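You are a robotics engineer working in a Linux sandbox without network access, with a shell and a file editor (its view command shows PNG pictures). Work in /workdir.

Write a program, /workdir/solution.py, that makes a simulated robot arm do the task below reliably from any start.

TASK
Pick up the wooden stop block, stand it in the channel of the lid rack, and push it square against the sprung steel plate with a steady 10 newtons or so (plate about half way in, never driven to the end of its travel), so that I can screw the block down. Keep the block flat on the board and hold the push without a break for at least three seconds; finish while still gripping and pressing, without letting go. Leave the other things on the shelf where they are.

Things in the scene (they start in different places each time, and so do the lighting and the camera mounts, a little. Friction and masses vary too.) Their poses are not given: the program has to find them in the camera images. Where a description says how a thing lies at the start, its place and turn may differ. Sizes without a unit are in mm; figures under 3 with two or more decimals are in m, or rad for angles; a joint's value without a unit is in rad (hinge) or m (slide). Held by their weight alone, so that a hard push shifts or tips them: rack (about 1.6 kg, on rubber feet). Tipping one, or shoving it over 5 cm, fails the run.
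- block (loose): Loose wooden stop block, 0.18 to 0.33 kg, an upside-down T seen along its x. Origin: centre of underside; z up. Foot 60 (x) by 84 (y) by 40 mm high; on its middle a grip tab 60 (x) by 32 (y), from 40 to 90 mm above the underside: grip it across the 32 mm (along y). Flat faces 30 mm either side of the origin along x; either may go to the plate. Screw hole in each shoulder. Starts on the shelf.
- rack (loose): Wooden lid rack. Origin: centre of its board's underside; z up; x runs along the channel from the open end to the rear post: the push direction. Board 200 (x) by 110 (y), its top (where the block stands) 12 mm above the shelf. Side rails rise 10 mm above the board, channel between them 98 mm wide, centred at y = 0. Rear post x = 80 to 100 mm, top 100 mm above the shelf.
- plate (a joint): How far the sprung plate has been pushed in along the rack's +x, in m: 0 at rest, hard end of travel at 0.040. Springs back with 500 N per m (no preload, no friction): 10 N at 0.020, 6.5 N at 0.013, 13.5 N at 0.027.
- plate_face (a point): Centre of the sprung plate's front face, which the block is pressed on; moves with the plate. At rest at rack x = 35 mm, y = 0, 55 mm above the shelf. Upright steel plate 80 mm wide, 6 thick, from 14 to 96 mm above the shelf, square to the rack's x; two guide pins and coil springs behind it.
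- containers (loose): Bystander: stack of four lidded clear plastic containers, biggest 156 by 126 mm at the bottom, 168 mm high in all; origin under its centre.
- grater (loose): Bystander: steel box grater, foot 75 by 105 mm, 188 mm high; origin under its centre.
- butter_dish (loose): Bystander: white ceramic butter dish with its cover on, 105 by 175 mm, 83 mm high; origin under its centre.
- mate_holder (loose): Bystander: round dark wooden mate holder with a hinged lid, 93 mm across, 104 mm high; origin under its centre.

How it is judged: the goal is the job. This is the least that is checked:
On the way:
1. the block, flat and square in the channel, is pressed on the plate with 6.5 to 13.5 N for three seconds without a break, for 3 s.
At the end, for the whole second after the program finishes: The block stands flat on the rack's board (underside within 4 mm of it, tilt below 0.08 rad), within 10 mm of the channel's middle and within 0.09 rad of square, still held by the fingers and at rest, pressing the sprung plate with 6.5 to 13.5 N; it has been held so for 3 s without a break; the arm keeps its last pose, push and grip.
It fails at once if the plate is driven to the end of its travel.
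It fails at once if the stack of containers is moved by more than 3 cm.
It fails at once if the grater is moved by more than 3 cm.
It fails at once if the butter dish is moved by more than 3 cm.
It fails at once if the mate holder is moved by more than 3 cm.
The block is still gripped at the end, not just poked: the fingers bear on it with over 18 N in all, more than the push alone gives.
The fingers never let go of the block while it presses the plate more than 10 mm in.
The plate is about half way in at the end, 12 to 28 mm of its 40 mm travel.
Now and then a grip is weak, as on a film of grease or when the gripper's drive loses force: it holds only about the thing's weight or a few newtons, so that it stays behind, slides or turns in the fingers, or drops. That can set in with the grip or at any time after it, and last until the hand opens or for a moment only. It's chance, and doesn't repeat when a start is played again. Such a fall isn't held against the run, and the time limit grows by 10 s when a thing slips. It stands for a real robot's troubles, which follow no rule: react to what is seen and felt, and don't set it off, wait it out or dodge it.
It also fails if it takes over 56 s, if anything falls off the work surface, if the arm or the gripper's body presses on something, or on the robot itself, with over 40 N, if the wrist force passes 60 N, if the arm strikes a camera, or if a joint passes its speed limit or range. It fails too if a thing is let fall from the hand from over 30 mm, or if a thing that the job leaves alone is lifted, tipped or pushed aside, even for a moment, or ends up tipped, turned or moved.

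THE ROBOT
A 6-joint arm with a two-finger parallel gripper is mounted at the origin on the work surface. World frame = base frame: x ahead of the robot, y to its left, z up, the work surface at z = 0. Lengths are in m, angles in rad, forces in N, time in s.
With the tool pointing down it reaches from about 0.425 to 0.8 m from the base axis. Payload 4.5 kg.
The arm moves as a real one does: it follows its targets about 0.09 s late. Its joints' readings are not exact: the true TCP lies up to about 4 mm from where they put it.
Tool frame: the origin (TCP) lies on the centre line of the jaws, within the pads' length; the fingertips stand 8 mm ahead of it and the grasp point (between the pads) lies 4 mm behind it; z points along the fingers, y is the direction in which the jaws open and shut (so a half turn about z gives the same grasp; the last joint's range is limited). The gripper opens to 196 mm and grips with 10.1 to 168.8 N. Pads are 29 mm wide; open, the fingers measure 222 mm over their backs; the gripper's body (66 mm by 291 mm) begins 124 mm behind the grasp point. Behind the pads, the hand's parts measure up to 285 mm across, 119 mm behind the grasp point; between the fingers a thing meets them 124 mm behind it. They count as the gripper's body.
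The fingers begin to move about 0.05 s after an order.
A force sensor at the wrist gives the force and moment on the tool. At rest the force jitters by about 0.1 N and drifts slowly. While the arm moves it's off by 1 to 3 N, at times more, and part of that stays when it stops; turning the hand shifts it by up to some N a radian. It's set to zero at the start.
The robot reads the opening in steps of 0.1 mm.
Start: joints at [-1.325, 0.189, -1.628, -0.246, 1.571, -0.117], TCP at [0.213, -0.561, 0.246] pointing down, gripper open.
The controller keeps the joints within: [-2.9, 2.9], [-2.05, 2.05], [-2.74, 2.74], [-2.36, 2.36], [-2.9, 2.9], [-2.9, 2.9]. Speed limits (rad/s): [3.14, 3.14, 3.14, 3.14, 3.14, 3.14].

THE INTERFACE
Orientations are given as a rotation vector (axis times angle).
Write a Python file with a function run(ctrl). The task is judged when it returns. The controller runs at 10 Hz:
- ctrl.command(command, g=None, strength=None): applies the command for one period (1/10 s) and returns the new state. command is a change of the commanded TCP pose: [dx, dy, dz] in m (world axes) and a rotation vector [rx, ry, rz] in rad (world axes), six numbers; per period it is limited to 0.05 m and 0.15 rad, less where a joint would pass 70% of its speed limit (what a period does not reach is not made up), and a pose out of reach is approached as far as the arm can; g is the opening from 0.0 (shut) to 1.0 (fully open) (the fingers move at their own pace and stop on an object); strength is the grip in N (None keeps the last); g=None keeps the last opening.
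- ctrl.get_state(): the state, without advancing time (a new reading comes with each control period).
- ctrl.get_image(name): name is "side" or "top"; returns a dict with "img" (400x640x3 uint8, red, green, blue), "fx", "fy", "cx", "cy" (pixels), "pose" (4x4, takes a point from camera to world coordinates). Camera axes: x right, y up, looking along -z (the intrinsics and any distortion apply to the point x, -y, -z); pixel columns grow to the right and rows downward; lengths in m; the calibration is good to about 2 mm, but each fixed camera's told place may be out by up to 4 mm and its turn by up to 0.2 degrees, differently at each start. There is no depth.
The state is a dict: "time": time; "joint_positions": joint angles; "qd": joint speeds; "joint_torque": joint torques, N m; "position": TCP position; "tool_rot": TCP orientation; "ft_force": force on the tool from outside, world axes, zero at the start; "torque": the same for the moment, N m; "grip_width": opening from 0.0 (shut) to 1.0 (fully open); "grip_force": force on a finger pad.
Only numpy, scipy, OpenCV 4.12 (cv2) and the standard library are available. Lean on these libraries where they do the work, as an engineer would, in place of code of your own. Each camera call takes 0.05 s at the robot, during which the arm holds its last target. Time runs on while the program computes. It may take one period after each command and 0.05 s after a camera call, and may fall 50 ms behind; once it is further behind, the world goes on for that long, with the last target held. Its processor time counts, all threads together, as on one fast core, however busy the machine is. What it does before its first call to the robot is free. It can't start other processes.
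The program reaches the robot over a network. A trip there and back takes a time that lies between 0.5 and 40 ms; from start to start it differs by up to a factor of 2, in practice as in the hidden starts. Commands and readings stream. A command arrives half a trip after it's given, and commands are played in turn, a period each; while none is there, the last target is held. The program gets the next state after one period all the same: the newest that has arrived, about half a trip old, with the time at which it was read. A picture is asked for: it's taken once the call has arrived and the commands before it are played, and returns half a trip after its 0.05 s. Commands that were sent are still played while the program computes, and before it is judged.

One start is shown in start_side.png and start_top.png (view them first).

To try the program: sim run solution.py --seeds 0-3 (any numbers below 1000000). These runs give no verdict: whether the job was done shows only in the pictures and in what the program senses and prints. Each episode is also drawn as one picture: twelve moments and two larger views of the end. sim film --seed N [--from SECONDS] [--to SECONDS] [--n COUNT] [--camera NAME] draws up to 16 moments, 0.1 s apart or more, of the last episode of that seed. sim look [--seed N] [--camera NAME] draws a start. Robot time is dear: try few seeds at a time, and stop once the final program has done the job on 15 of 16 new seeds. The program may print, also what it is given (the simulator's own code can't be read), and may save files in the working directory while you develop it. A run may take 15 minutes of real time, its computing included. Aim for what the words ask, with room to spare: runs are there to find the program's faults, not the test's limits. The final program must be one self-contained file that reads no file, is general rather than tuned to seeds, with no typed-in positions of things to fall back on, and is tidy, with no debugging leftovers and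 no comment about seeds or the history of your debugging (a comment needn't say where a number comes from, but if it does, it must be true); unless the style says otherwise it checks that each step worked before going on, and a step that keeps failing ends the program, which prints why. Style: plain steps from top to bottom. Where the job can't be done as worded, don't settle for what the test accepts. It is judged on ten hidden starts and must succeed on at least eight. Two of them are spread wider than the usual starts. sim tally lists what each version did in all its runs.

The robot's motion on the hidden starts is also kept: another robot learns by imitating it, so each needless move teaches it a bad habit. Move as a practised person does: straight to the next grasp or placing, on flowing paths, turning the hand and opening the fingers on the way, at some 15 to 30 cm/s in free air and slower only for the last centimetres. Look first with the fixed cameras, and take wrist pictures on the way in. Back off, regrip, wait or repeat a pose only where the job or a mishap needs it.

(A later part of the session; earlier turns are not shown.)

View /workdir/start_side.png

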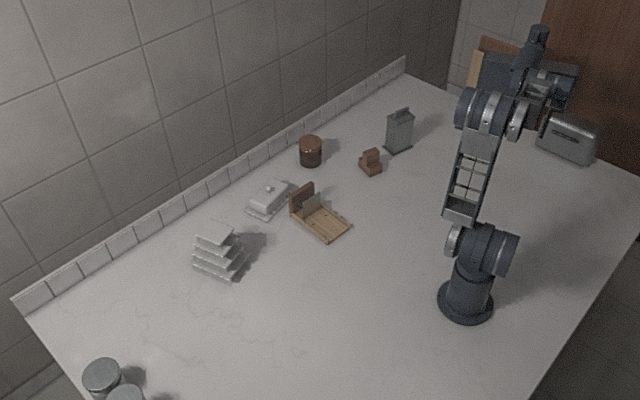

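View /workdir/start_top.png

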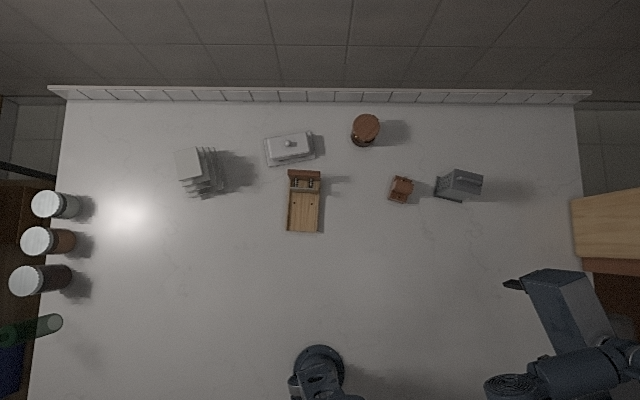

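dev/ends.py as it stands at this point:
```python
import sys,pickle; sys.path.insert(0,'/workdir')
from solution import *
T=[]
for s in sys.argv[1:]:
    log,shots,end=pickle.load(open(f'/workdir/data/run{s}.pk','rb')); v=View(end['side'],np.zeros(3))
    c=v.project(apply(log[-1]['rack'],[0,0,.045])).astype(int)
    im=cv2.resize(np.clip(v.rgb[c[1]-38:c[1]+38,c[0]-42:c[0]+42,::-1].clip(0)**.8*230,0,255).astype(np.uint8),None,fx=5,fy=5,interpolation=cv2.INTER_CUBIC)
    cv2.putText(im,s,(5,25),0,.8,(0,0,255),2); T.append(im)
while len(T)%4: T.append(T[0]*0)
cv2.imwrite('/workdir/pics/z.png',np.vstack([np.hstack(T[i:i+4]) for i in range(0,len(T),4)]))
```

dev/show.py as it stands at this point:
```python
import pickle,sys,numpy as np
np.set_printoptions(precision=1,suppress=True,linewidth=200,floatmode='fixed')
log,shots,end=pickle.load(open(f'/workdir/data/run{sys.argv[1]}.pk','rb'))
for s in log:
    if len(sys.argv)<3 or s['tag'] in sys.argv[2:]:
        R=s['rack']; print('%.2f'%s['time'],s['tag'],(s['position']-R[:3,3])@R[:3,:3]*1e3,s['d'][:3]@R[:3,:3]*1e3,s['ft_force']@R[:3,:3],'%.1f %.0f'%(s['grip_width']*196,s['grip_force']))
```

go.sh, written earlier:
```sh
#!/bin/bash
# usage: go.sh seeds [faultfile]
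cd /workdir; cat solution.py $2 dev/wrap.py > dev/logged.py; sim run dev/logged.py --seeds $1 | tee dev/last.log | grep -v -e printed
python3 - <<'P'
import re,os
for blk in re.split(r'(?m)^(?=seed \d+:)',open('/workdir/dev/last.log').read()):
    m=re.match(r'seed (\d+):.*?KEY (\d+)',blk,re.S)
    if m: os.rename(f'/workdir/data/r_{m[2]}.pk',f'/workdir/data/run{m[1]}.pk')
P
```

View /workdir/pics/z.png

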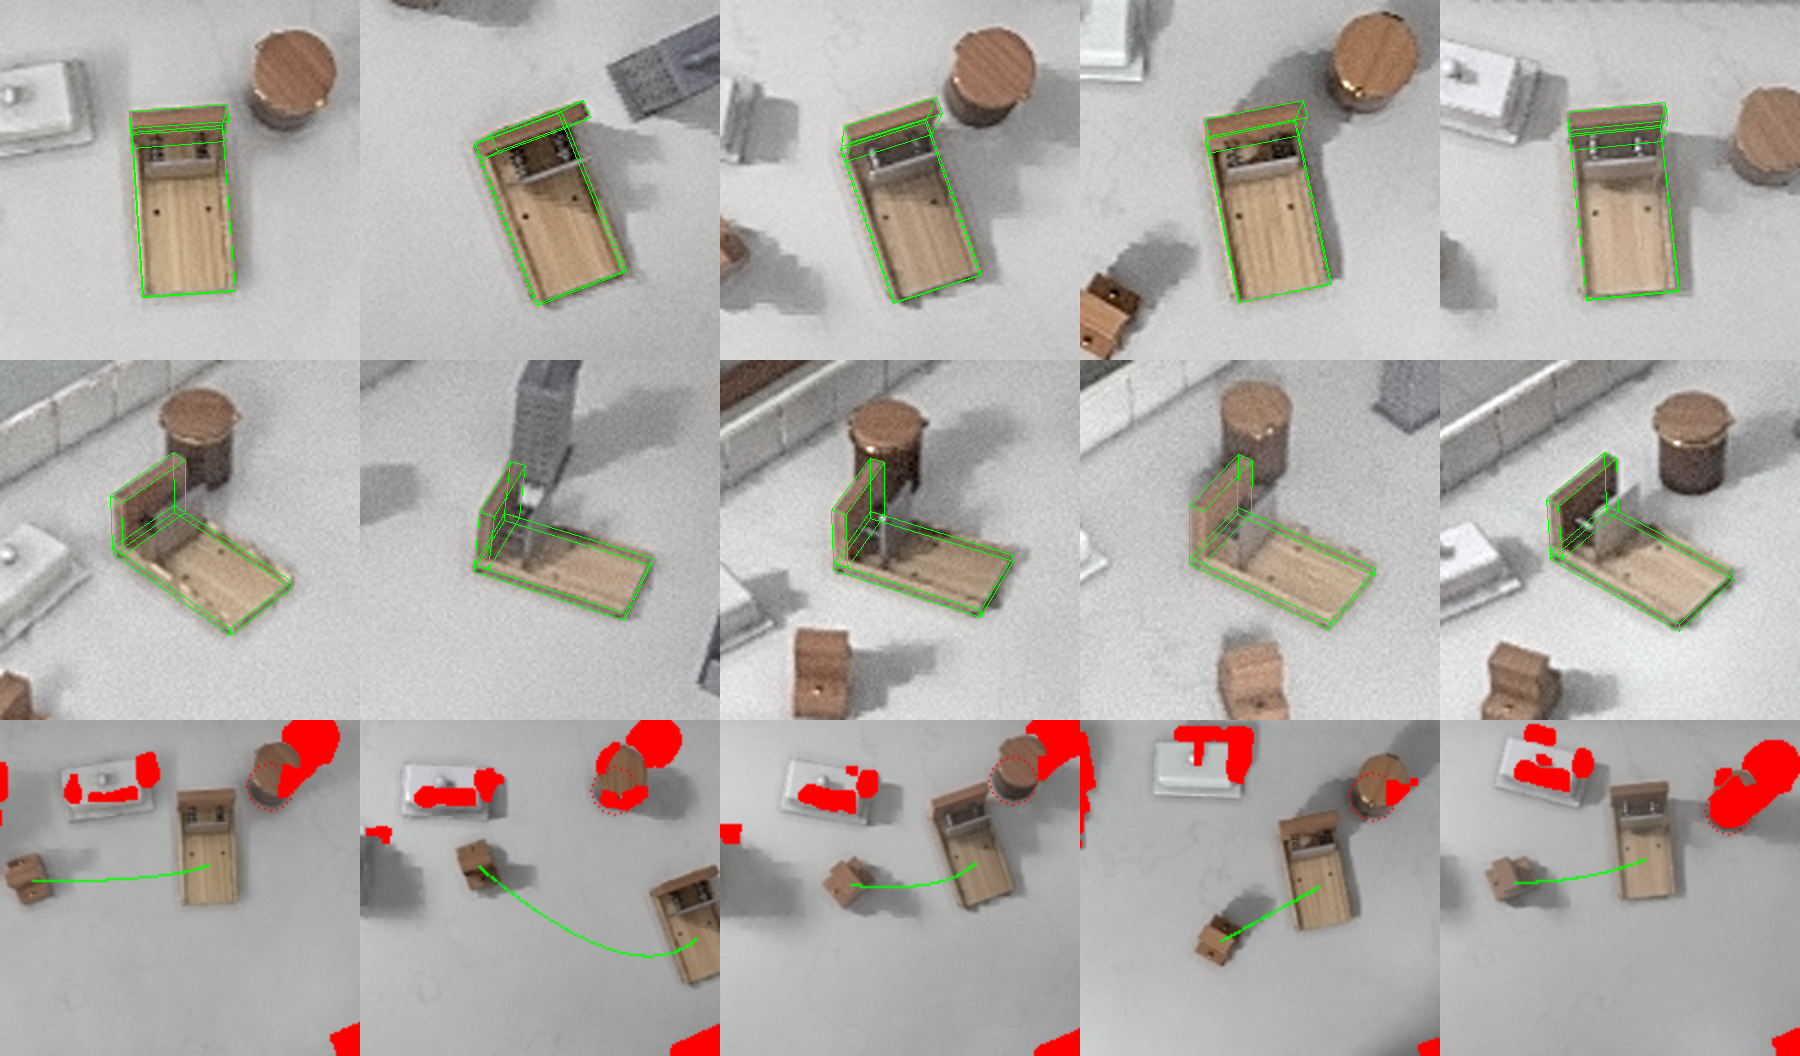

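```bash
cd /workdir && dev/go.sh 3004,3005,226 && python3 dev/ends.py 3004 3005 226
```

```text
seed 3004: ran (15.73 s, 0.72 s of it while the program computed)
  peaks (forces smoothed over 0.04 s; joint_speed as a share of its limit): {'wrist_N': 35.12, 'joint_speed': 0.18}
      locate 1 5 [ 0.663 -0.034  0.     0.119  0.     0.   ] err 0.13
      locate 1 5 [ 0.632 -0.039  0.     3.247  0.     0.   ] err 0.38
      locate 1 5 [ 0.662 -0.025  0.     0.111  0.     0.   ] err 0.12
      locate 2 2 [0.595 0.226 0.    0.408 0.    0.   ] err 0.05
      locate 2 2 [0.595 0.226 0.    0.407 0.    0.   ] err 0.05
      fit [ 1.8  3.9 -0.9  0.   0. ]
      fit [  0.9  -2.1 -23.1]
    The plate is 22.1 mm in; the rack slid 0.9 mm.
    Done: still gripping, and pressing the plate with about 11.0 N.
      KEY 32488
seed 3005: ran (14.99 s, 0.63 s of it while the program computed)
  peaks (forces smoothed over 0.04 s; joint_speed as a share of its limit): {'wrist_N': 37.02, 'joint_speed': 0.22}
      locate 1 5 [0.579 0.229 0.    0.214 0.    0.   ] err 0.15
      locate 1 5 [0.544 0.22  0.    3.393 0.    0.   ] err 0.35
      locate 1 5 [0.576 0.234 0.    0.239 0.    0.   ] err 0.13
      locate 2 2 [ 0.567 -0.138  0.     0.236  0.     0.   ] err 0.06
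      locate 2 2 [ 0.565 -0.134  0.     1.93   0.     0.   ] err 0.17
      fit [-1.8 -1.1  1.7  0.   0. ]
      fit [ 0.1 -1.2 -1.5]
    The plate is 23.0 mm in; the rack slid 0.1 mm.
    Done: still gripping, and pressing the plate with about 11.5 N.
      KEY 30119
seed 226: ran (15.42 s, 0.57 s of it while the program computed)
  peaks (forces smoothed over 0.04 s; joint_speed as a share of its limit): {'wrist_N': 34.86, 'joint_speed': 0.2}
      locate 1 5 [ 0.656 -0.126  0.     0.342  0.     0.   ] err 0.11
      locate 1 5 [ 0.677 -0.119  0.     3.438  0.     0.   ] err 0.48
      locate 1 5 [ 0.648 -0.121  0.     0.313  0.     0.   ] err 0.11
      locate 2 2 [0.59  0.117 0.    0.731 0.    0.   ] err 0.03
      locate 2 2 [0.59  0.117 0.    0.732 0.    0.   ] err 0.03
      fit [ 0.8  4.1 -0.4  0.   0. ]
      fit [  0.6  -0.8 -12.5]
    The plate is 22.1 mm in; the rack slid 0.6 mm.
    Done: still gripping, and pressing the plate with about 11.0 N.
      KEY 28594
seed 226 drawn, picture: /workdir/pics/film_172_226.png
seed 3004 drawn, picture: /workdir/pics/film_172_3004.png
seed 3005 drawn, picture: /workdir/pics/film_172_3005.png
3 run
```

View /workdir/pics/z.png

```bash
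cd /workdir && cat dev/f_drop.py dev/f_turn.py dev/f_hold.py; python3 -m pyflakes solution.py 2>&1 | head; grep -n "seed\|debug" solution.py
```

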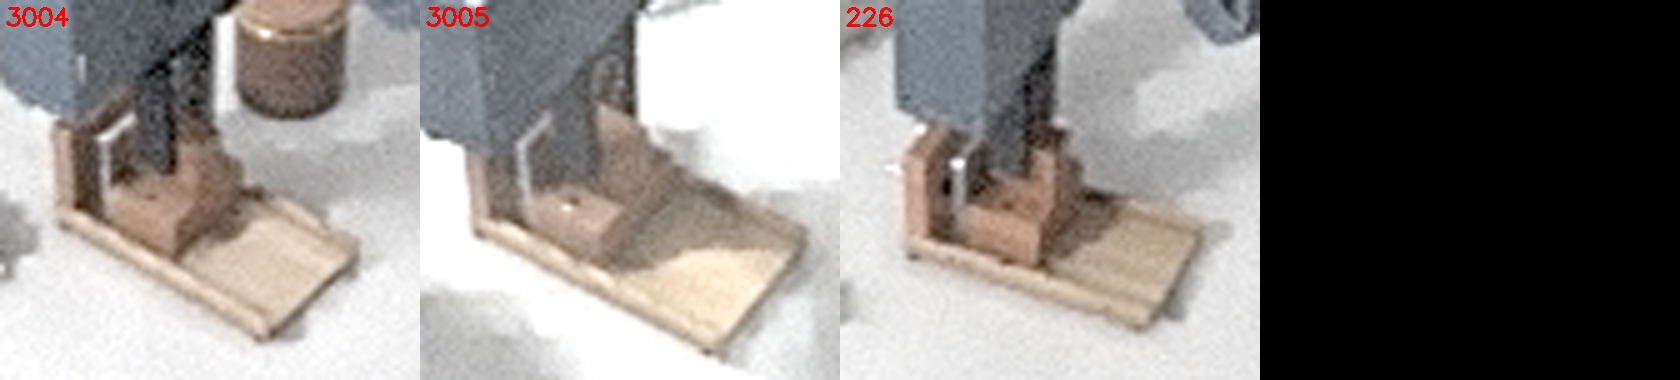

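```text

_done=[]
def FAULT(tag,n,L,d,g,st):
    y=abs(place_in(L['scene'].rack,L['arm'].hand)[1]); lim=[.075,.05,.025,.004][int(abs(L['scene'].rack[1,3])*1e3)%4] if not _done else 0
    if tag=='carry' and not _done and y<lim: _done.append(1); print('  DROP at',y); return d,36/196,st
    if len(_done)==1: _done.append(1); return d,0.,st
    return d,g,st

_gp=grasp_pose; _done=[]
def grasp_pose(arm,scene):
    g=_gp(arm,scene)
    if not _done:
        _done.append(1); k=int(abs(scene.rack[0,3])*1e3)%2
        return g@(pose(z=14*MM) if k else pose(-6*MM,0,8*MM,pitch=.3))
    return g

def FAULT(tag,n,L,d,g,st):
    k={True:('hold',8),False:('push',13)}[bool(L['scene'].rack[1,3]>0)]
    if tag==k[0] and n==k[1]: return d,33/196,st
    if tag==k[0] and n==k[1]+1: return d,0.,st
    return d,g,st
```

```bash
cd /workdir && dev/go.sh 301,302 dev/f_drop.py && python3 dev/ends.py 301 302
```

```text
seed 301: ran (21.37 s, 0.83 s of it while the program computed)
  peaks (forces smoothed over 0.04 s; joint_speed as a share of its limit): {'wrist_N': 34.92, 'joint_speed': 0.27}
      locate 1 5 [0.506 0.262 0.    0.427 0.    0.   ] err 0.08
      locate 1 5 [0.524 0.271 0.    3.609 0.    0.   ] err 0.29
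      locate 1 5 [0.504 0.273 0.    0.446 0.    0.   ] err 0.07
      locate 2 2 [ 0.512 -0.103  0.    -1.19   0.     0.   ] err 0.04
      locate 2 2 [ 0.512 -0.103  0.    -1.191  0.     0.   ] err 0.04
      DROP at 0.016495590172937037
    Regripping: the block slipped out of the fingers.
      locate 1 2 [0.482 0.251 0.012 0.441 0.    0.   ] err 0.16
      fit [ 0.7 -0.9 -1.1]
      fit [-0.4 -3.4  1.9  0.   0. ]
    Regripping: the block slipped while it was set down.
      locate 1 2 [0.473 0.262 0.012 0.41  0.    0.   ] err 0.37
      fit [ 1.  -0.9 -1.9]
      fit [1.1 0.3 3.7 0.  0. ]
      fit [ 5.2 -1.   8.5]
    The plate is 18.5 mm in; the rack slid 5.2 mm.
    Done: still gripping, and pressing the plate with about 9.2 N.
      KEY 7003
seed 302: ran (17.23 s, 0.67 s of it while the program computed)
  peaks (forces smoothed over 0.04 s; joint_speed as a share of its limit): {'wrist_N': 36.13, 'joint_speed': 0.24}
      locate 1 5 [0.595 0.188 0.    0.055 0.    0.   ] err 0.09
      locate 1 5 [0.604 0.189 0.    3.226 0.    0.   ] err 0.39
      locate 1 5 [0.591 0.196 0.    0.06  0.    0.   ] err 0.09
      locate 2 2 [ 0.656 -0.207  0.     0.409  0.     0.   ] err 0.06
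      locate 2 2 [ 0.656 -0.207  0.     0.408  0.     0.   ] err 0.06
      DROP at 0.01670750521699671
    Regripping: the block slipped out of the fingers.
      locate 1 2 [0.563 0.194 0.012 0.006 0.    0.   ] err 0.23
      fit [ 0.  -1.4 -4.3]
      fit [ 0.4 -0.3 -0.1  0.   0. ]
      fit [ 1.8 -1.3 -5.1]
    The plate is 21.3 mm in; the rack slid 1.8 mm.
    Done: still gripping, and pressing the plate with about 10.6 N.
      KEY 72926
seed 301 drawn, picture: /workdir/pics/film_174_301.png
seed 302 drawn, picture: /workdir/pics/film_174_302.png
2 run
```

```bash
cd /workdir && python3 dev/show.py 301 reseat let_go | head -70
```

View /workdir/pics/z.png

```text
7.08 let_go [-22.0   0.2 123.1] [0.0 0.0 6.4] [ 1.2 -0.5 -2.1] 42.7 0
7.17 let_go [-22.3   0.3 127.4] [0.0 0.0 4.5] [ 0.9  0.5 -0.5] 64.8 0
7.28 let_go [-21.7   0.3 132.9] [0.0 0.0 1.9] [ 0.8 -0.5  0.2] 86.9 0
7.38 let_go [-21.6   0.3 135.4] [0.0 0.0 0.0] [ 0.9 -0.4  0.6] 98.4 0
9.93 reseat [-29.7  -3.4  85.8] [-0.0  1.7  0.0] [ 0.7 -1.3 -0.1] 31.8 8
10.03 reseat [-29.8  -2.3  85.8] [-0.0  1.2  0.0] [ 0.5 -1.5 -0.2] 32.0 7
10.12 reseat [-29.9  -1.1  85.7] [ 0.0  0.0 -0.8] [ 0.2 -0.9 -0.0] 32.0 7
10.22 reseat [-29.6  -0.7  85.3] [ 0.0  0.0 -0.8] [ 0.2 -1.2  0.2] 32.0 7
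10.32 reseat [-29.5  -0.6  84.5] [ 0.0  0.0 -0.8] [ 0.4 -0.7  0.5] 32.0 7
10.43 reseat [-29.6  -0.5  83.6] [ 0.0  0.0 -0.8] [ 0.5 -0.6  0.3] 32.0 7
10.53 reseat [-29.7  -0.4  82.7] [ 0.0  0.0 -0.8] [ 0.3 -0.8  0.7] 32.0 7
10.62 reseat [-29.7  -0.4  81.9] [ 0.0  0.0 -0.8] [ 0.8 -0.9  0.9] 32.0 7
10.72 reseat [-29.7  -0.4  81.0] [ 0.0  0.0 -0.8] [ 0.5 -0.9  0.7] 32.0 7
10.82 reseat [-29.7  -0.4  80.3] [ 0.0  0.0 -0.8] [ 0.4 -1.0  0.9] 32.0 7
10.93 reseat [-29.7  -0.4  79.5] [ 0.0  0.0 -0.8] [ 0.4 -1.3  0.7] 32.0 7
11.03 reseat [-29.8  -0.4  78.6] [ 0.0  0.0 -0.8] [ 0.4 -1.4  0.4] 32.0 7
11.12 reseat [-29.8  -0.4  77.8] [ 0.0  0.0 -0.8] [ 0.9 -1.6  0.9] 32.0 7
11.22 reseat [-29.8  -0.4  77.0] [ 0.0  0.0 -0.8] [ 0.5 -1.3  0.6] 32.0 7
11.32 reseat [-29.8  -0.4  76.2] [ 0.0  0.0 -0.8] [ 0.5 -1.4  0.6] 32.0 7
11.43 reseat [-29.8  -0.4  75.4] [ 0.0  0.0 -0.8] [ 0.2 -1.4  0.8] 32.0 7
11.53 reseat [-29.8  -0.4  74.6] [ 0.0  0.0 -0.8] [ 0.6 -1.0  0.7] 32.0 7
11.62 reseat [-29.8  -0.4  73.8] [ 0.0  0.0 -0.8] [ 0.9 -1.4  0.9] 32.0 7
11.72 let_go [-29.8  -0.4  73.2] [0.0 0.0 1.6] [ 0.5 -0.9 -0.4] 32.0 7
11.82 let_go [-30.4  -0.3  73.1] [0.0 0.0 0.0] [ 0.3 -0.6  0.3] 32.7 0
11.93 let_go [-30.6  -0.3  73.3] [0.0 0.0 0.0] [ 0.7 -0.5 -0.1] 49.0 0
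12.03 let_go [-30.3  -0.3  73.8] [0.0 0.0 0.0] [ 0.6 -0.3  0.1] 70.4 0
12.12 let_go [-30.1  -0.3  74.1] [0.0 0.0 0.0] [ 0.5 -0.4 -0.0] 92.1 0
13.51 reseat [-33.4  -0.5  85.8] [0.0 0.1 0.0] [ 0.4 -0.1 -0.1] 31.8 20
13.61 reseat [-33.4  -0.5  85.9] [ 0.0  0.0 -0.8] [ 0.5 -0.1 -0.1] 31.8 20
13.71 reseat [-33.1  -0.5  85.9] [ 0.0  0.0 -0.8] [-0.1 -0.4  1.1] 31.8 20
13.81 reseat [-32.3  -0.6  85.8] [ 0.0  0.0 -0.8] [-2.3 -0.5  9.1] 31.8 20
13.91 reseat [-31.7  -0.7  85.8] [0.0 0.0 1.2] [-1.9 -0.2 10.1] 31.8 20
```

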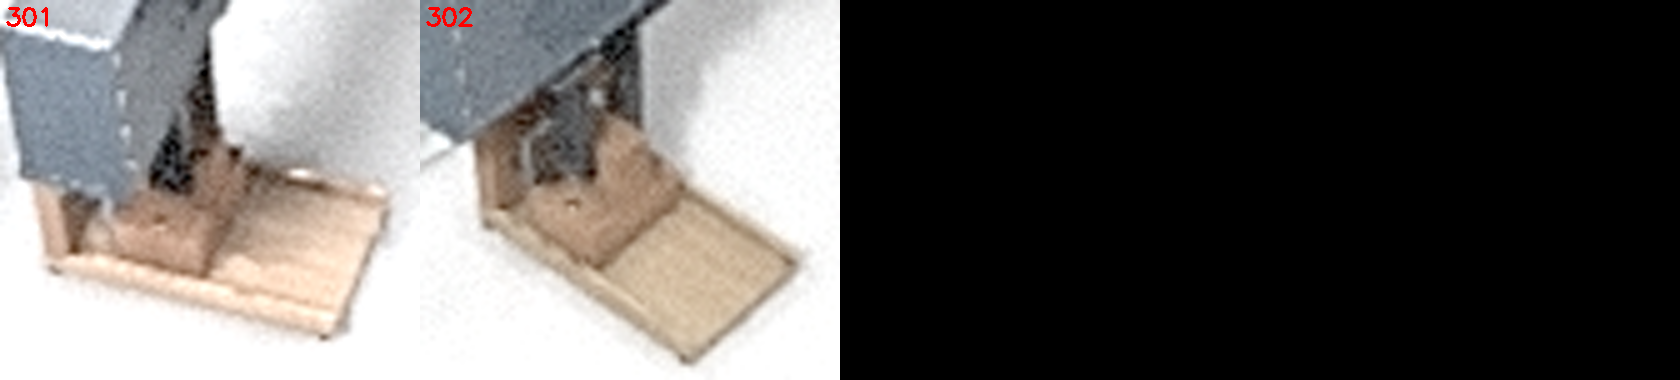

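```bash
cd /workdir && md5sum solution.py && sim run solution.py --seeds 4000-4007
```

```text
538b3cfdd1ad03089e16bc18c91b7a00  solution.py
seed 4000: ran (14.7 s, 0.72 s of it while the program computed)
  peaks (forces smoothed over 0.04 s; joint_speed as a share of its limit): {'wrist_N': 37.43, 'joint_speed': 0.2}
  printed:
    The plate is 21.9 mm in; the rack slid 1.0 mm.
    Done: still gripping, and pressing the plate with about 10.9 N.
seed 4001: ran (18.82 s, 0.92 s of it while the program computed)
  peaks (forces smoothed over 0.04 s; joint_speed as a share of its limit): {'wrist_N': 34.77, 'joint_speed': 0.3}
  printed:
    Regripping: the block slipped out of the fingers.
    The plate is 21.7 mm in; the rack slid 0.7 mm.
    Done: still gripping, and pressing the plate with about 10.9 N.
seed 4002: ran (14.94 s, 0.72 s of it while the program computed)
  peaks (forces smoothed over 0.04 s; joint_speed as a share of its limit): {'wrist_N': 32.5, 'joint_speed': 0.23}
  printed:
    The plate is 21.2 mm in; the rack slid 1.8 mm.
    Done: still gripping, and pressing the plate with about 10.6 N.
seed 4003: ran (16.37 s, 0.57 s of it while the program computed)
  peaks (forces smoothed over 0.04 s; joint_speed as a share of its limit): {'wrist_N': 32.11, 'joint_speed': 0.3}
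  printed:
    The plate is 15.6 mm in; the rack slid 7.6 mm.
    The plate is 19.1 mm in; the rack slid 6.2 mm.
    Done: still gripping, and pressing the plate with about 9.5 N.
seed 4004: ran (15.11 s, 0.53 s of it while the program computed)
  peaks (forces smoothed over 0.04 s; joint_speed as a share of its limit): {'wrist_N': 34.34, 'joint_speed': 0.2}
  printed:
    The plate is 20.3 mm in; the rack slid 2.8 mm.
    Done: still gripping, and pressing the plate with about 10.2 N.
seed 4005: ran (17.0 s, 0.56 s of it while the program computed)
  peaks (forces smoothed over 0.04 s; joint_speed as a share of its limit): {'wrist_N': 31.99, 'joint_speed': 0.55}
  printed:
    The plate is 16.3 mm in; the rack slid 6.9 mm.
    The plate is 17.3 mm in; the rack slid 7.3 mm.
    Done: still gripping, and pressing the plate with about 8.7 N.
seed 4006: ran (15.52 s, 0.62 s of it while the program computed)
  peaks (forces smoothed over 0.04 s; joint_speed as a share of its limit): {'wrist_N': 37.3, 'joint_speed': 0.29}
  printed:
    Regripping: the block has shifted in the fingers: it landed +5.5 mm from its level.
    The plate is 23.0 mm in; the rack slid 0.1 mm.
    Done: still gripping, and pressing the plate with about 11.5 N.
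seed 4007: ran (14.57 s, 0.56 s of it while the program computed)
  peaks (forces smoothed over 0.04 s; joint_speed as a share of its limit): {'wrist_N': 34.54, 'joint_speed': 0.27}
  printed:
    The plate is 22.8 mm in; the rack slid -0.2 mm.
    Done: still gripping, and pressing the plate with about 11.4 N.
seed 4000 drawn, picture: /workdir/pics/film_182_4000.png
seed 4001 drawn, picture: /workdir/pics/film_182_4001.png
seed 4002 drawn, picture: /workdir/pics/film_182_4002.png
seed 4003 drawn, picture: /workdir/pics/film_182_4003.png
seed 4004 drawn, picture: /workdir/pics/film_182_4004.png
seed 4005 drawn, picture: /workdir/pics/film_182_4005.png
seed 4006 drawn, picture: /workdir/pics/film_182_4006.png
seed 4007 drawn, picture: /workdir/pics/film_182_4007.png
8 run
```

View /workdir/pics/film_182_4005.png

View /workdir/pics/film_182_4001.png

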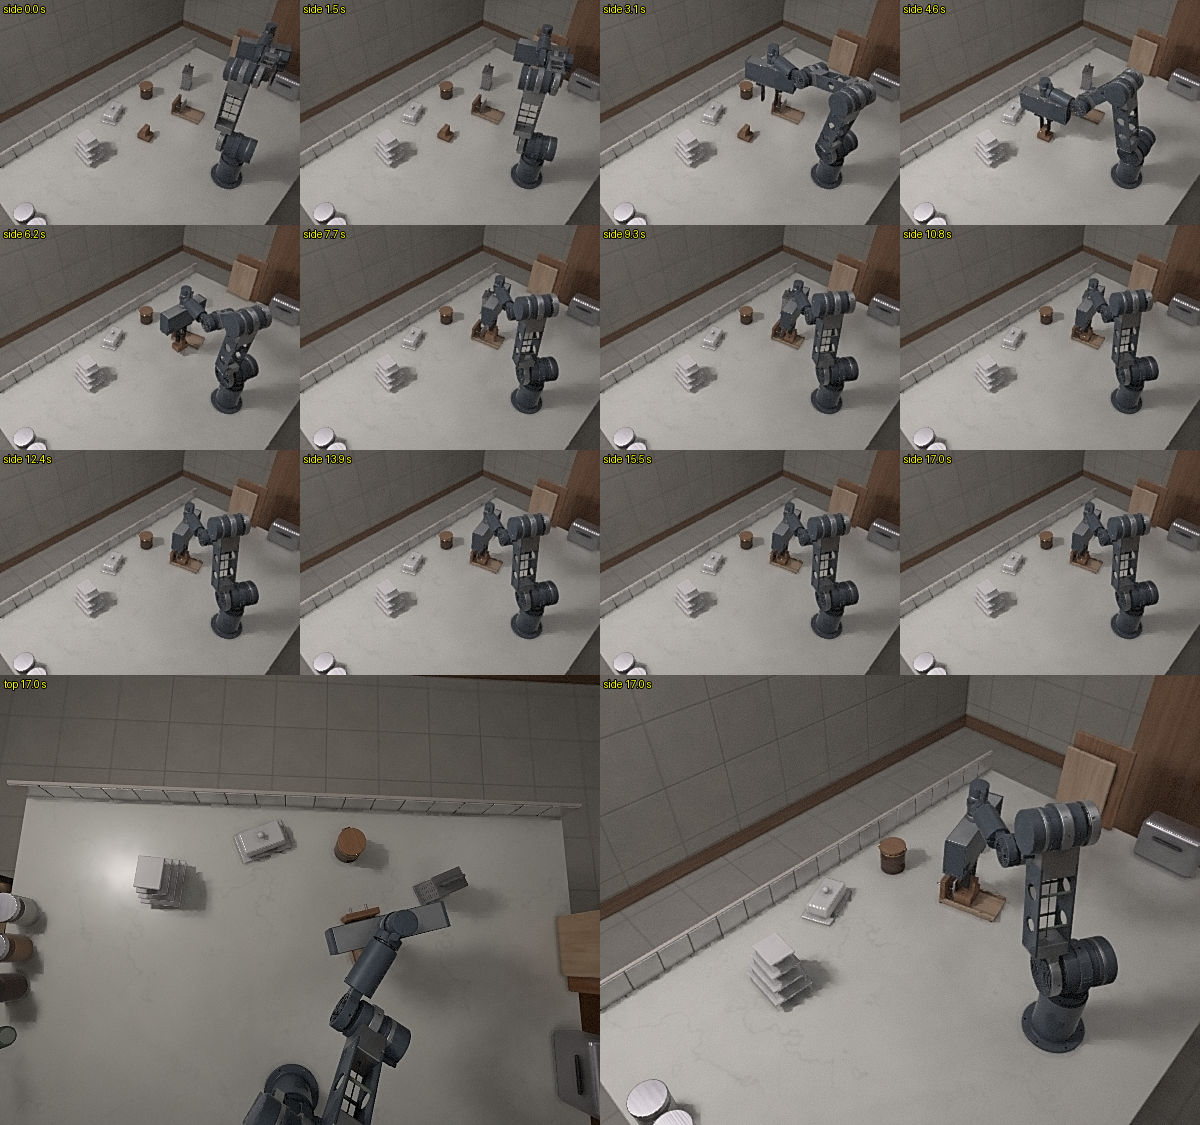

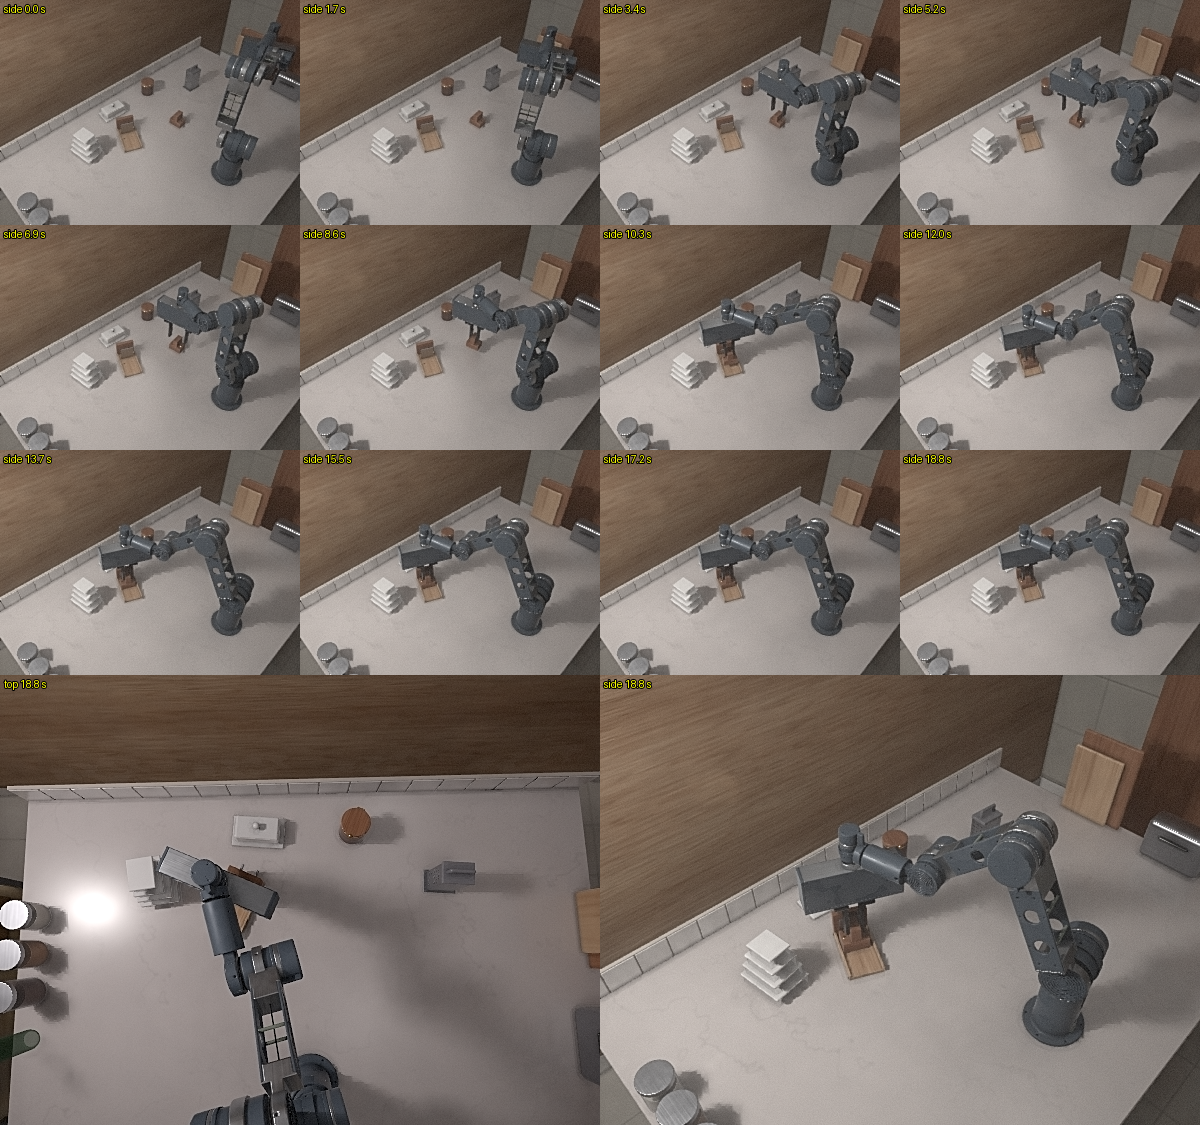

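```bash
cd /workdir && sim run solution.py --seeds 4008-4015; sim tally | tail -5; md5sum solution.py
```

```text
seed 4008: ran (14.14 s, 0.56 s of it while the program computed)
  peaks (forces smoothed over 0.04 s; joint_speed as a share of its limit): {'wrist_N': 32.22, 'joint_speed': 0.29}
  printed:
    The plate is 18.2 mm in; the rack slid 5.1 mm.
    Done: still gripping, and pressing the plate with about 9.1 N.
seed 4009: ran (26.37 s, 1.13 s of it while the program computed)
  peaks (forces smoothed over 0.04 s; joint_speed as a share of its limit): {'wrist_N': 34.94, 'joint_speed': 0.31}
  printed:
    Regripping: the block slipped out of the fingers.
    Regripping: the block slipped out of the fingers.
    Regripping: the block is crooked between the pads.
    Regripping: the block was not standing flat in the channel.
    The plate is 18.4 mm in; the rack slid 4.9 mm.
    Done: still gripping, and pressing the plate with about 9.2 N.
seed 4010: ran (18.47 s, 0.77 s of it while the program computed)
  peaks (forces smoothed over 0.04 s; joint_speed as a share of its limit): {'wrist_N': 38.83, 'joint_speed': 0.31}
  printed:
    Regripping: the block slipped out of the fingers.
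    The plate is 21.7 mm in; the rack slid 1.2 mm.
    Done: still gripping, and pressing the plate with about 10.9 N.
seed 4011: ran (17.15 s, 0.5 s of it while the program computed)
  peaks (forces smoothed over 0.04 s; joint_speed as a share of its limit): {'wrist_N': 33.15, 'joint_speed': 0.22}
  printed:
    The plate is 15.4 mm in; the rack slid 7.6 mm.
    The plate is 17.2 mm in; the rack slid 8.1 mm.
    Done: still gripping, and pressing the plate with about 8.6 N.
seed 4012: ran (16.66 s, 0.68 s of it while the program computed)
  peaks (forces smoothed over 0.04 s; joint_speed as a share of its limit): {'wrist_N': 35.48, 'joint_speed': 0.56}
  printed:
    Regripping: the block has shifted in the fingers: it landed +2.8 mm from its level.
    The plate is 21.1 mm in; the rack slid 2.2 mm.
    Done: still gripping, and pressing the plate with about 10.5 N.
seed 4013: ran (14.26 s, 0.57 s of it while the program computed)
  peaks (forces smoothed over 0.04 s; joint_speed as a share of its limit): {'wrist_N': 36.12, 'joint_speed': 0.3}
  printed:
    The plate is 22.6 mm in; the rack slid 0.5 mm.
    Done: still gripping, and pressing the plate with about 11.3 N.
seed 4014: ran (16.74 s, 0.62 s of it while the program computed)
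  peaks (forces smoothed over 0.04 s; joint_speed as a share of its limit): {'wrist_N': 34.52, 'joint_speed': 0.48}
  printed:
    The plate is 23.4 mm in; the rack slid -0.4 mm.
    Done: still gripping, and pressing the plate with about 11.7 N.
seed 4015: ran (16.54 s, 0.64 s of it while the program computed)
  peaks (forces smoothed over 0.04 s; joint_speed as a share of its limit): {'wrist_N': 35.1, 'joint_speed': 0.22}
  printed:
    Regripping: the block has shifted in the fingers: it landed +5.0 mm from its level.
    The plate is 19.4 mm in; the rack slid 3.6 mm.
    Done: still gripping, and pressing the plate with about 9.7 N.
seed 4008 drawn, picture: /workdir/pics/film_190_4008.png
seed 4009 drawn, picture: /workdir/pics/film_190_4009.png
seed 4010 drawn, picture: /workdir/pics/film_190_4010.png
seed 4011 drawn, picture: /workdir/pics/film_190_4011.png
seed 4012 drawn, picture: /workdir/pics/film_190_4012.png
seed 4013 drawn, picture: /workdir/pics/film_190_4013.png
seed 4014 drawn, picture: /workdir/pics/film_190_4014.png
seed 4015 drawn, picture: /workdir/pics/film_190_4015.png
8 run
version 24, solution.py: 8 runs, on seeds 3000-3007; peak wrist force 38 N, highest fall 1 mm, largest shift of a thing to be left alone 0 mm
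version 25, dev/logged.py: 2 runs, on seeds 3004-3005; peak wrist force 28 N, highest fall 3 mm, largest shift of a thing to be left alone 0 mm
version 26, dev/logged.py: 3 runs, on seeds 226,3004-3005; peak wrist force 37 N, highest fall 0 mm, largest shift of a thing to be left alone 0 mm
version 27, dev/logged.py: 2 runs, on seeds 301-302; peak wrist force 36 N, highest fall 25 mm, largest shift of a thing to be left alone 0 mm
version 28, solution.py as it stands: 16 runs, on seeds 4000-4015; peak wrist force 39 N, highest fall 2 mm, largest shift of a thing to be left alone 0 mm
538b3cfdd1ad03089e16bc18c91b7a00  solution.py
```

```bash
cd /workdir && python3 - <<'E'
import cv2,glob,numpy as np
T=[];U=[]
for s in range(4000,4016):
    im=cv2.imread(glob.glob(f'pics/film_*_{s}.png')[0])
    reg=im[840:1010,800:1040].astype(np.float32); reg/=np.median(im[1000:1100,800:950],axis=(0,1))
    w=cv2.blur(((reg[...,2]-reg[...,0])/(reg[...,1]+.15)>.2).astype(np.float32),(51,51))
    w[:25]=0
    _,_,_,(x,y)=cv2.minMaxLoc(w); x+=800;y+=840
    c=im[y-50:y+40,x-55:x+55].astype(np.float32); c=np.clip((c/np.percentile(c,97))**.8*255,0,255).astype(np.uint8)
    c=cv2.resize(c,None,fx=4,fy=4,interpolation=cv2.INTER_CUBIC); cv2.putText(c,str(s),(5,25),0,.8,(0,0,255),2); T.append(c)
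cv2.imwrite('pics/z.png',np.vstack([np.hstack(T[i:i+4]) for i in range(0,16,4)]))
E
```

View /workdir/pics/z.png

View /workdir/pics/film_190_4009.png

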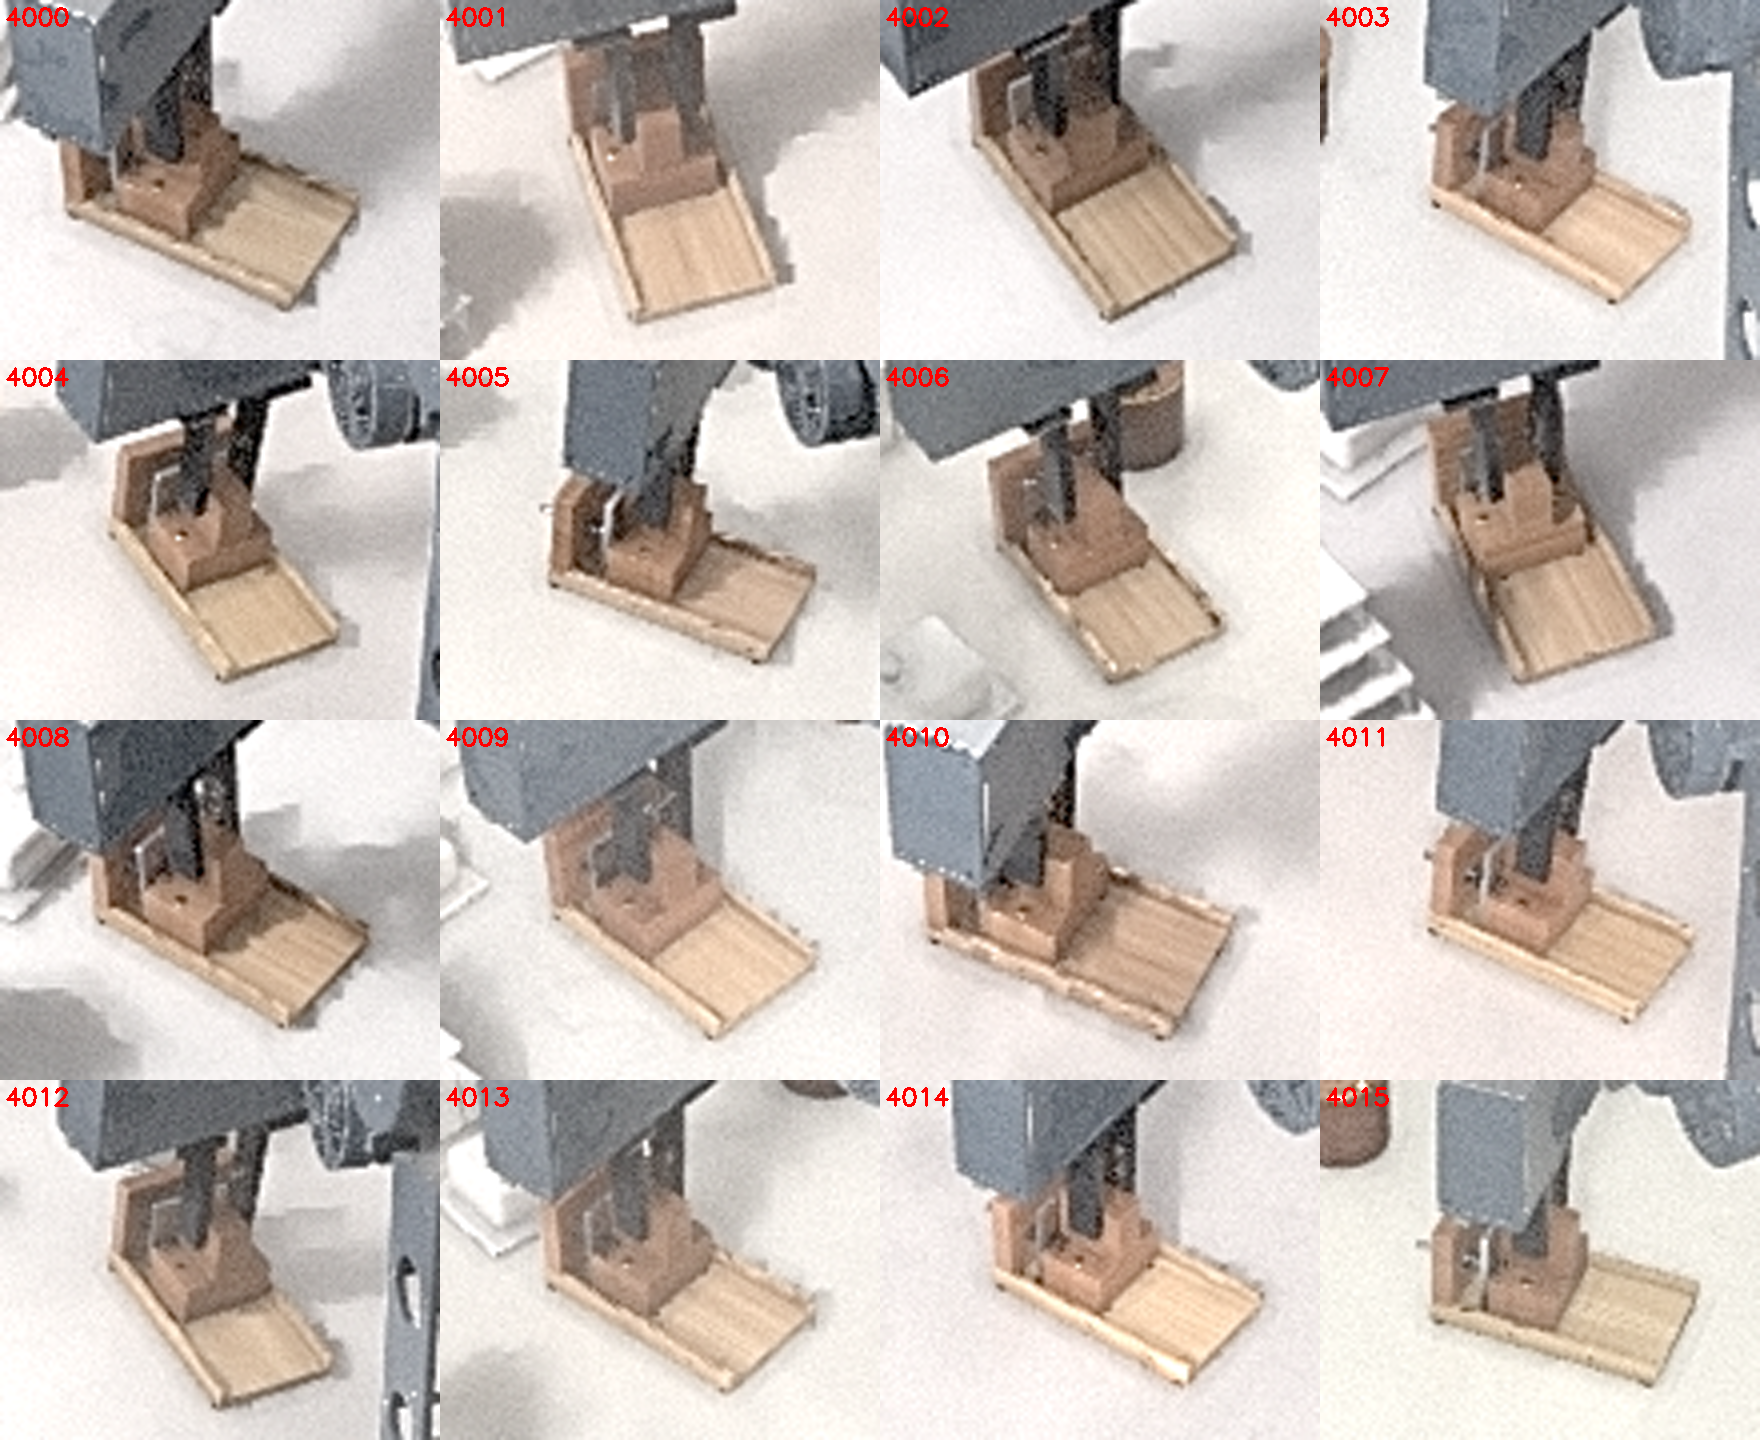

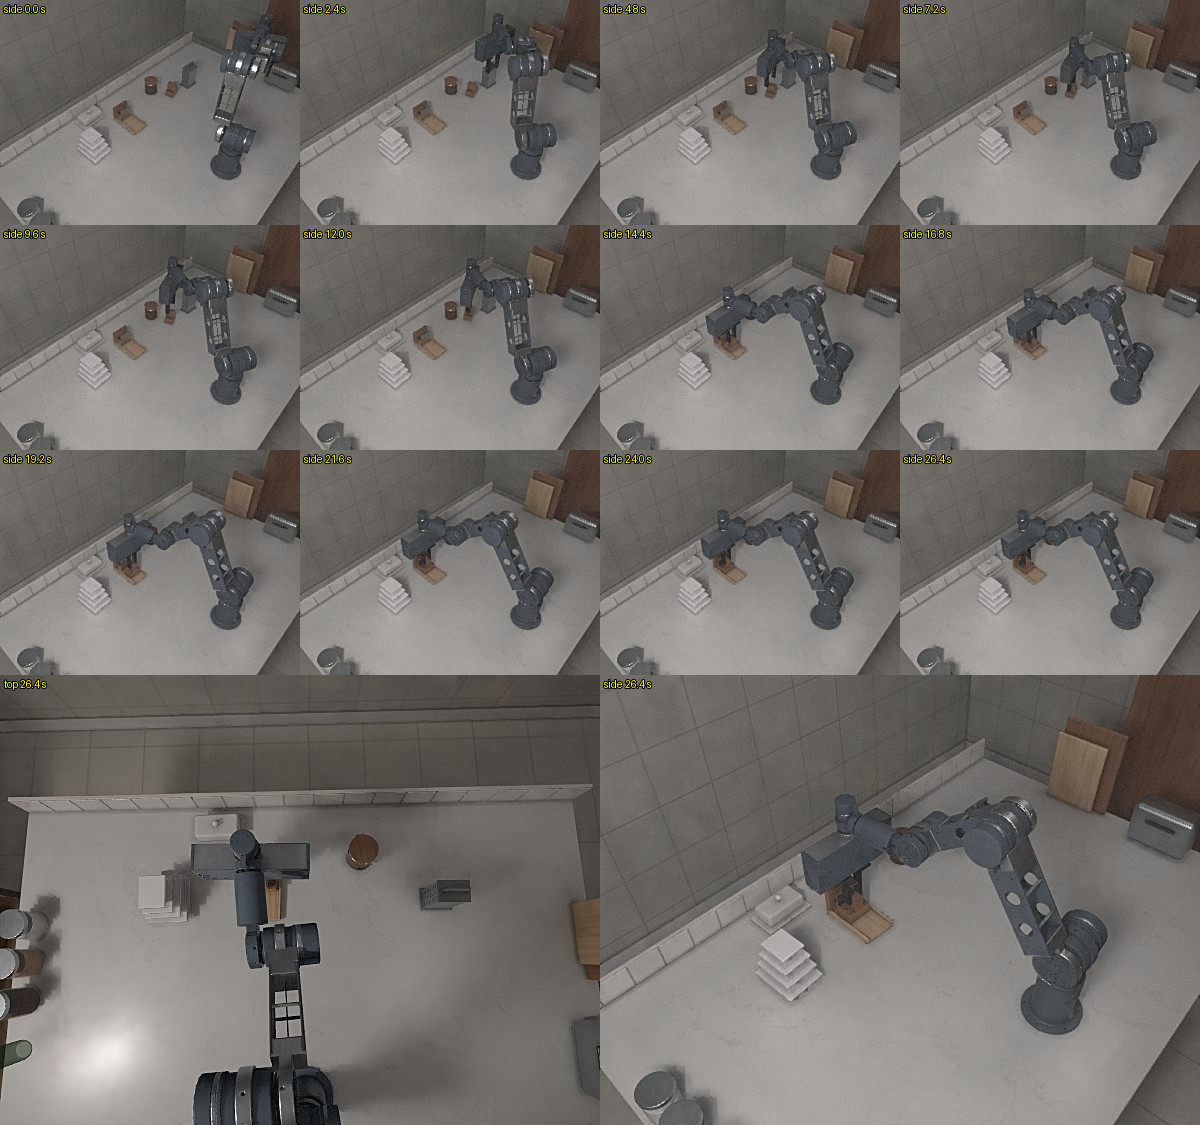

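View /workdir/pics/film_190_4014.png

```bash
cd /workdir && sim film --seed 4009 --from 14.5 --to 20.5 --n 16 --camera side; sim tally | head -3; wc -l solution.py
```

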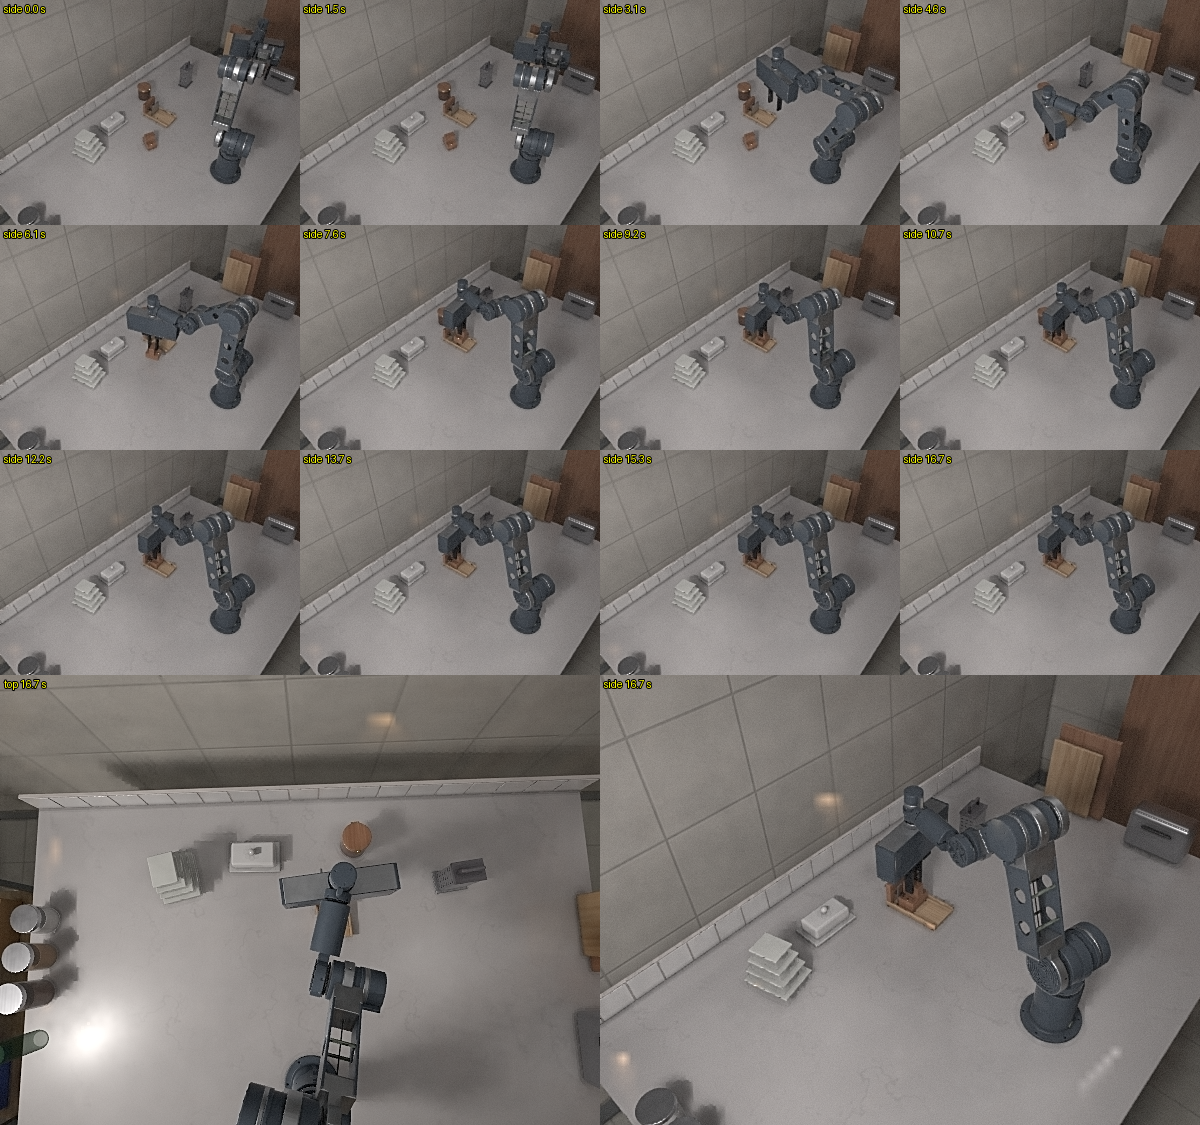

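```text
picture: /workdir/pics/part_3_4009.png
versions 1-16: 139 runs
version 17, dev/logged.py: 2 runs, on seeds 5-6; peak wrist force 37 N, highest fall 0 mm, largest shift of a thing to be left alone 0 mm
version 18, dev/logged.py: 1 runs, on seeds 9; peak wrist force 60 N, highest fall 14 mm, largest shift of a thing to be left alone 0 mm
776 solution.py
```

View /workdir/pics/part_3_4009.png

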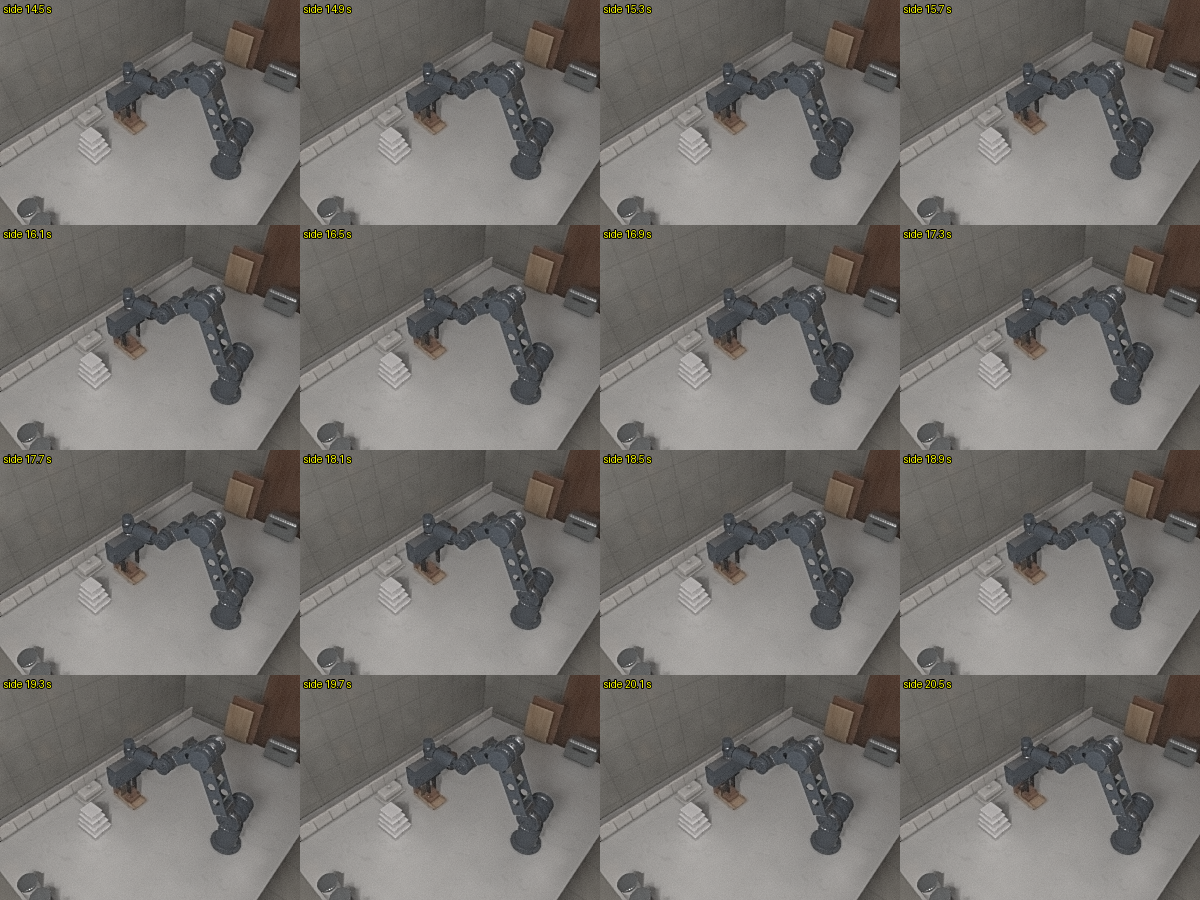

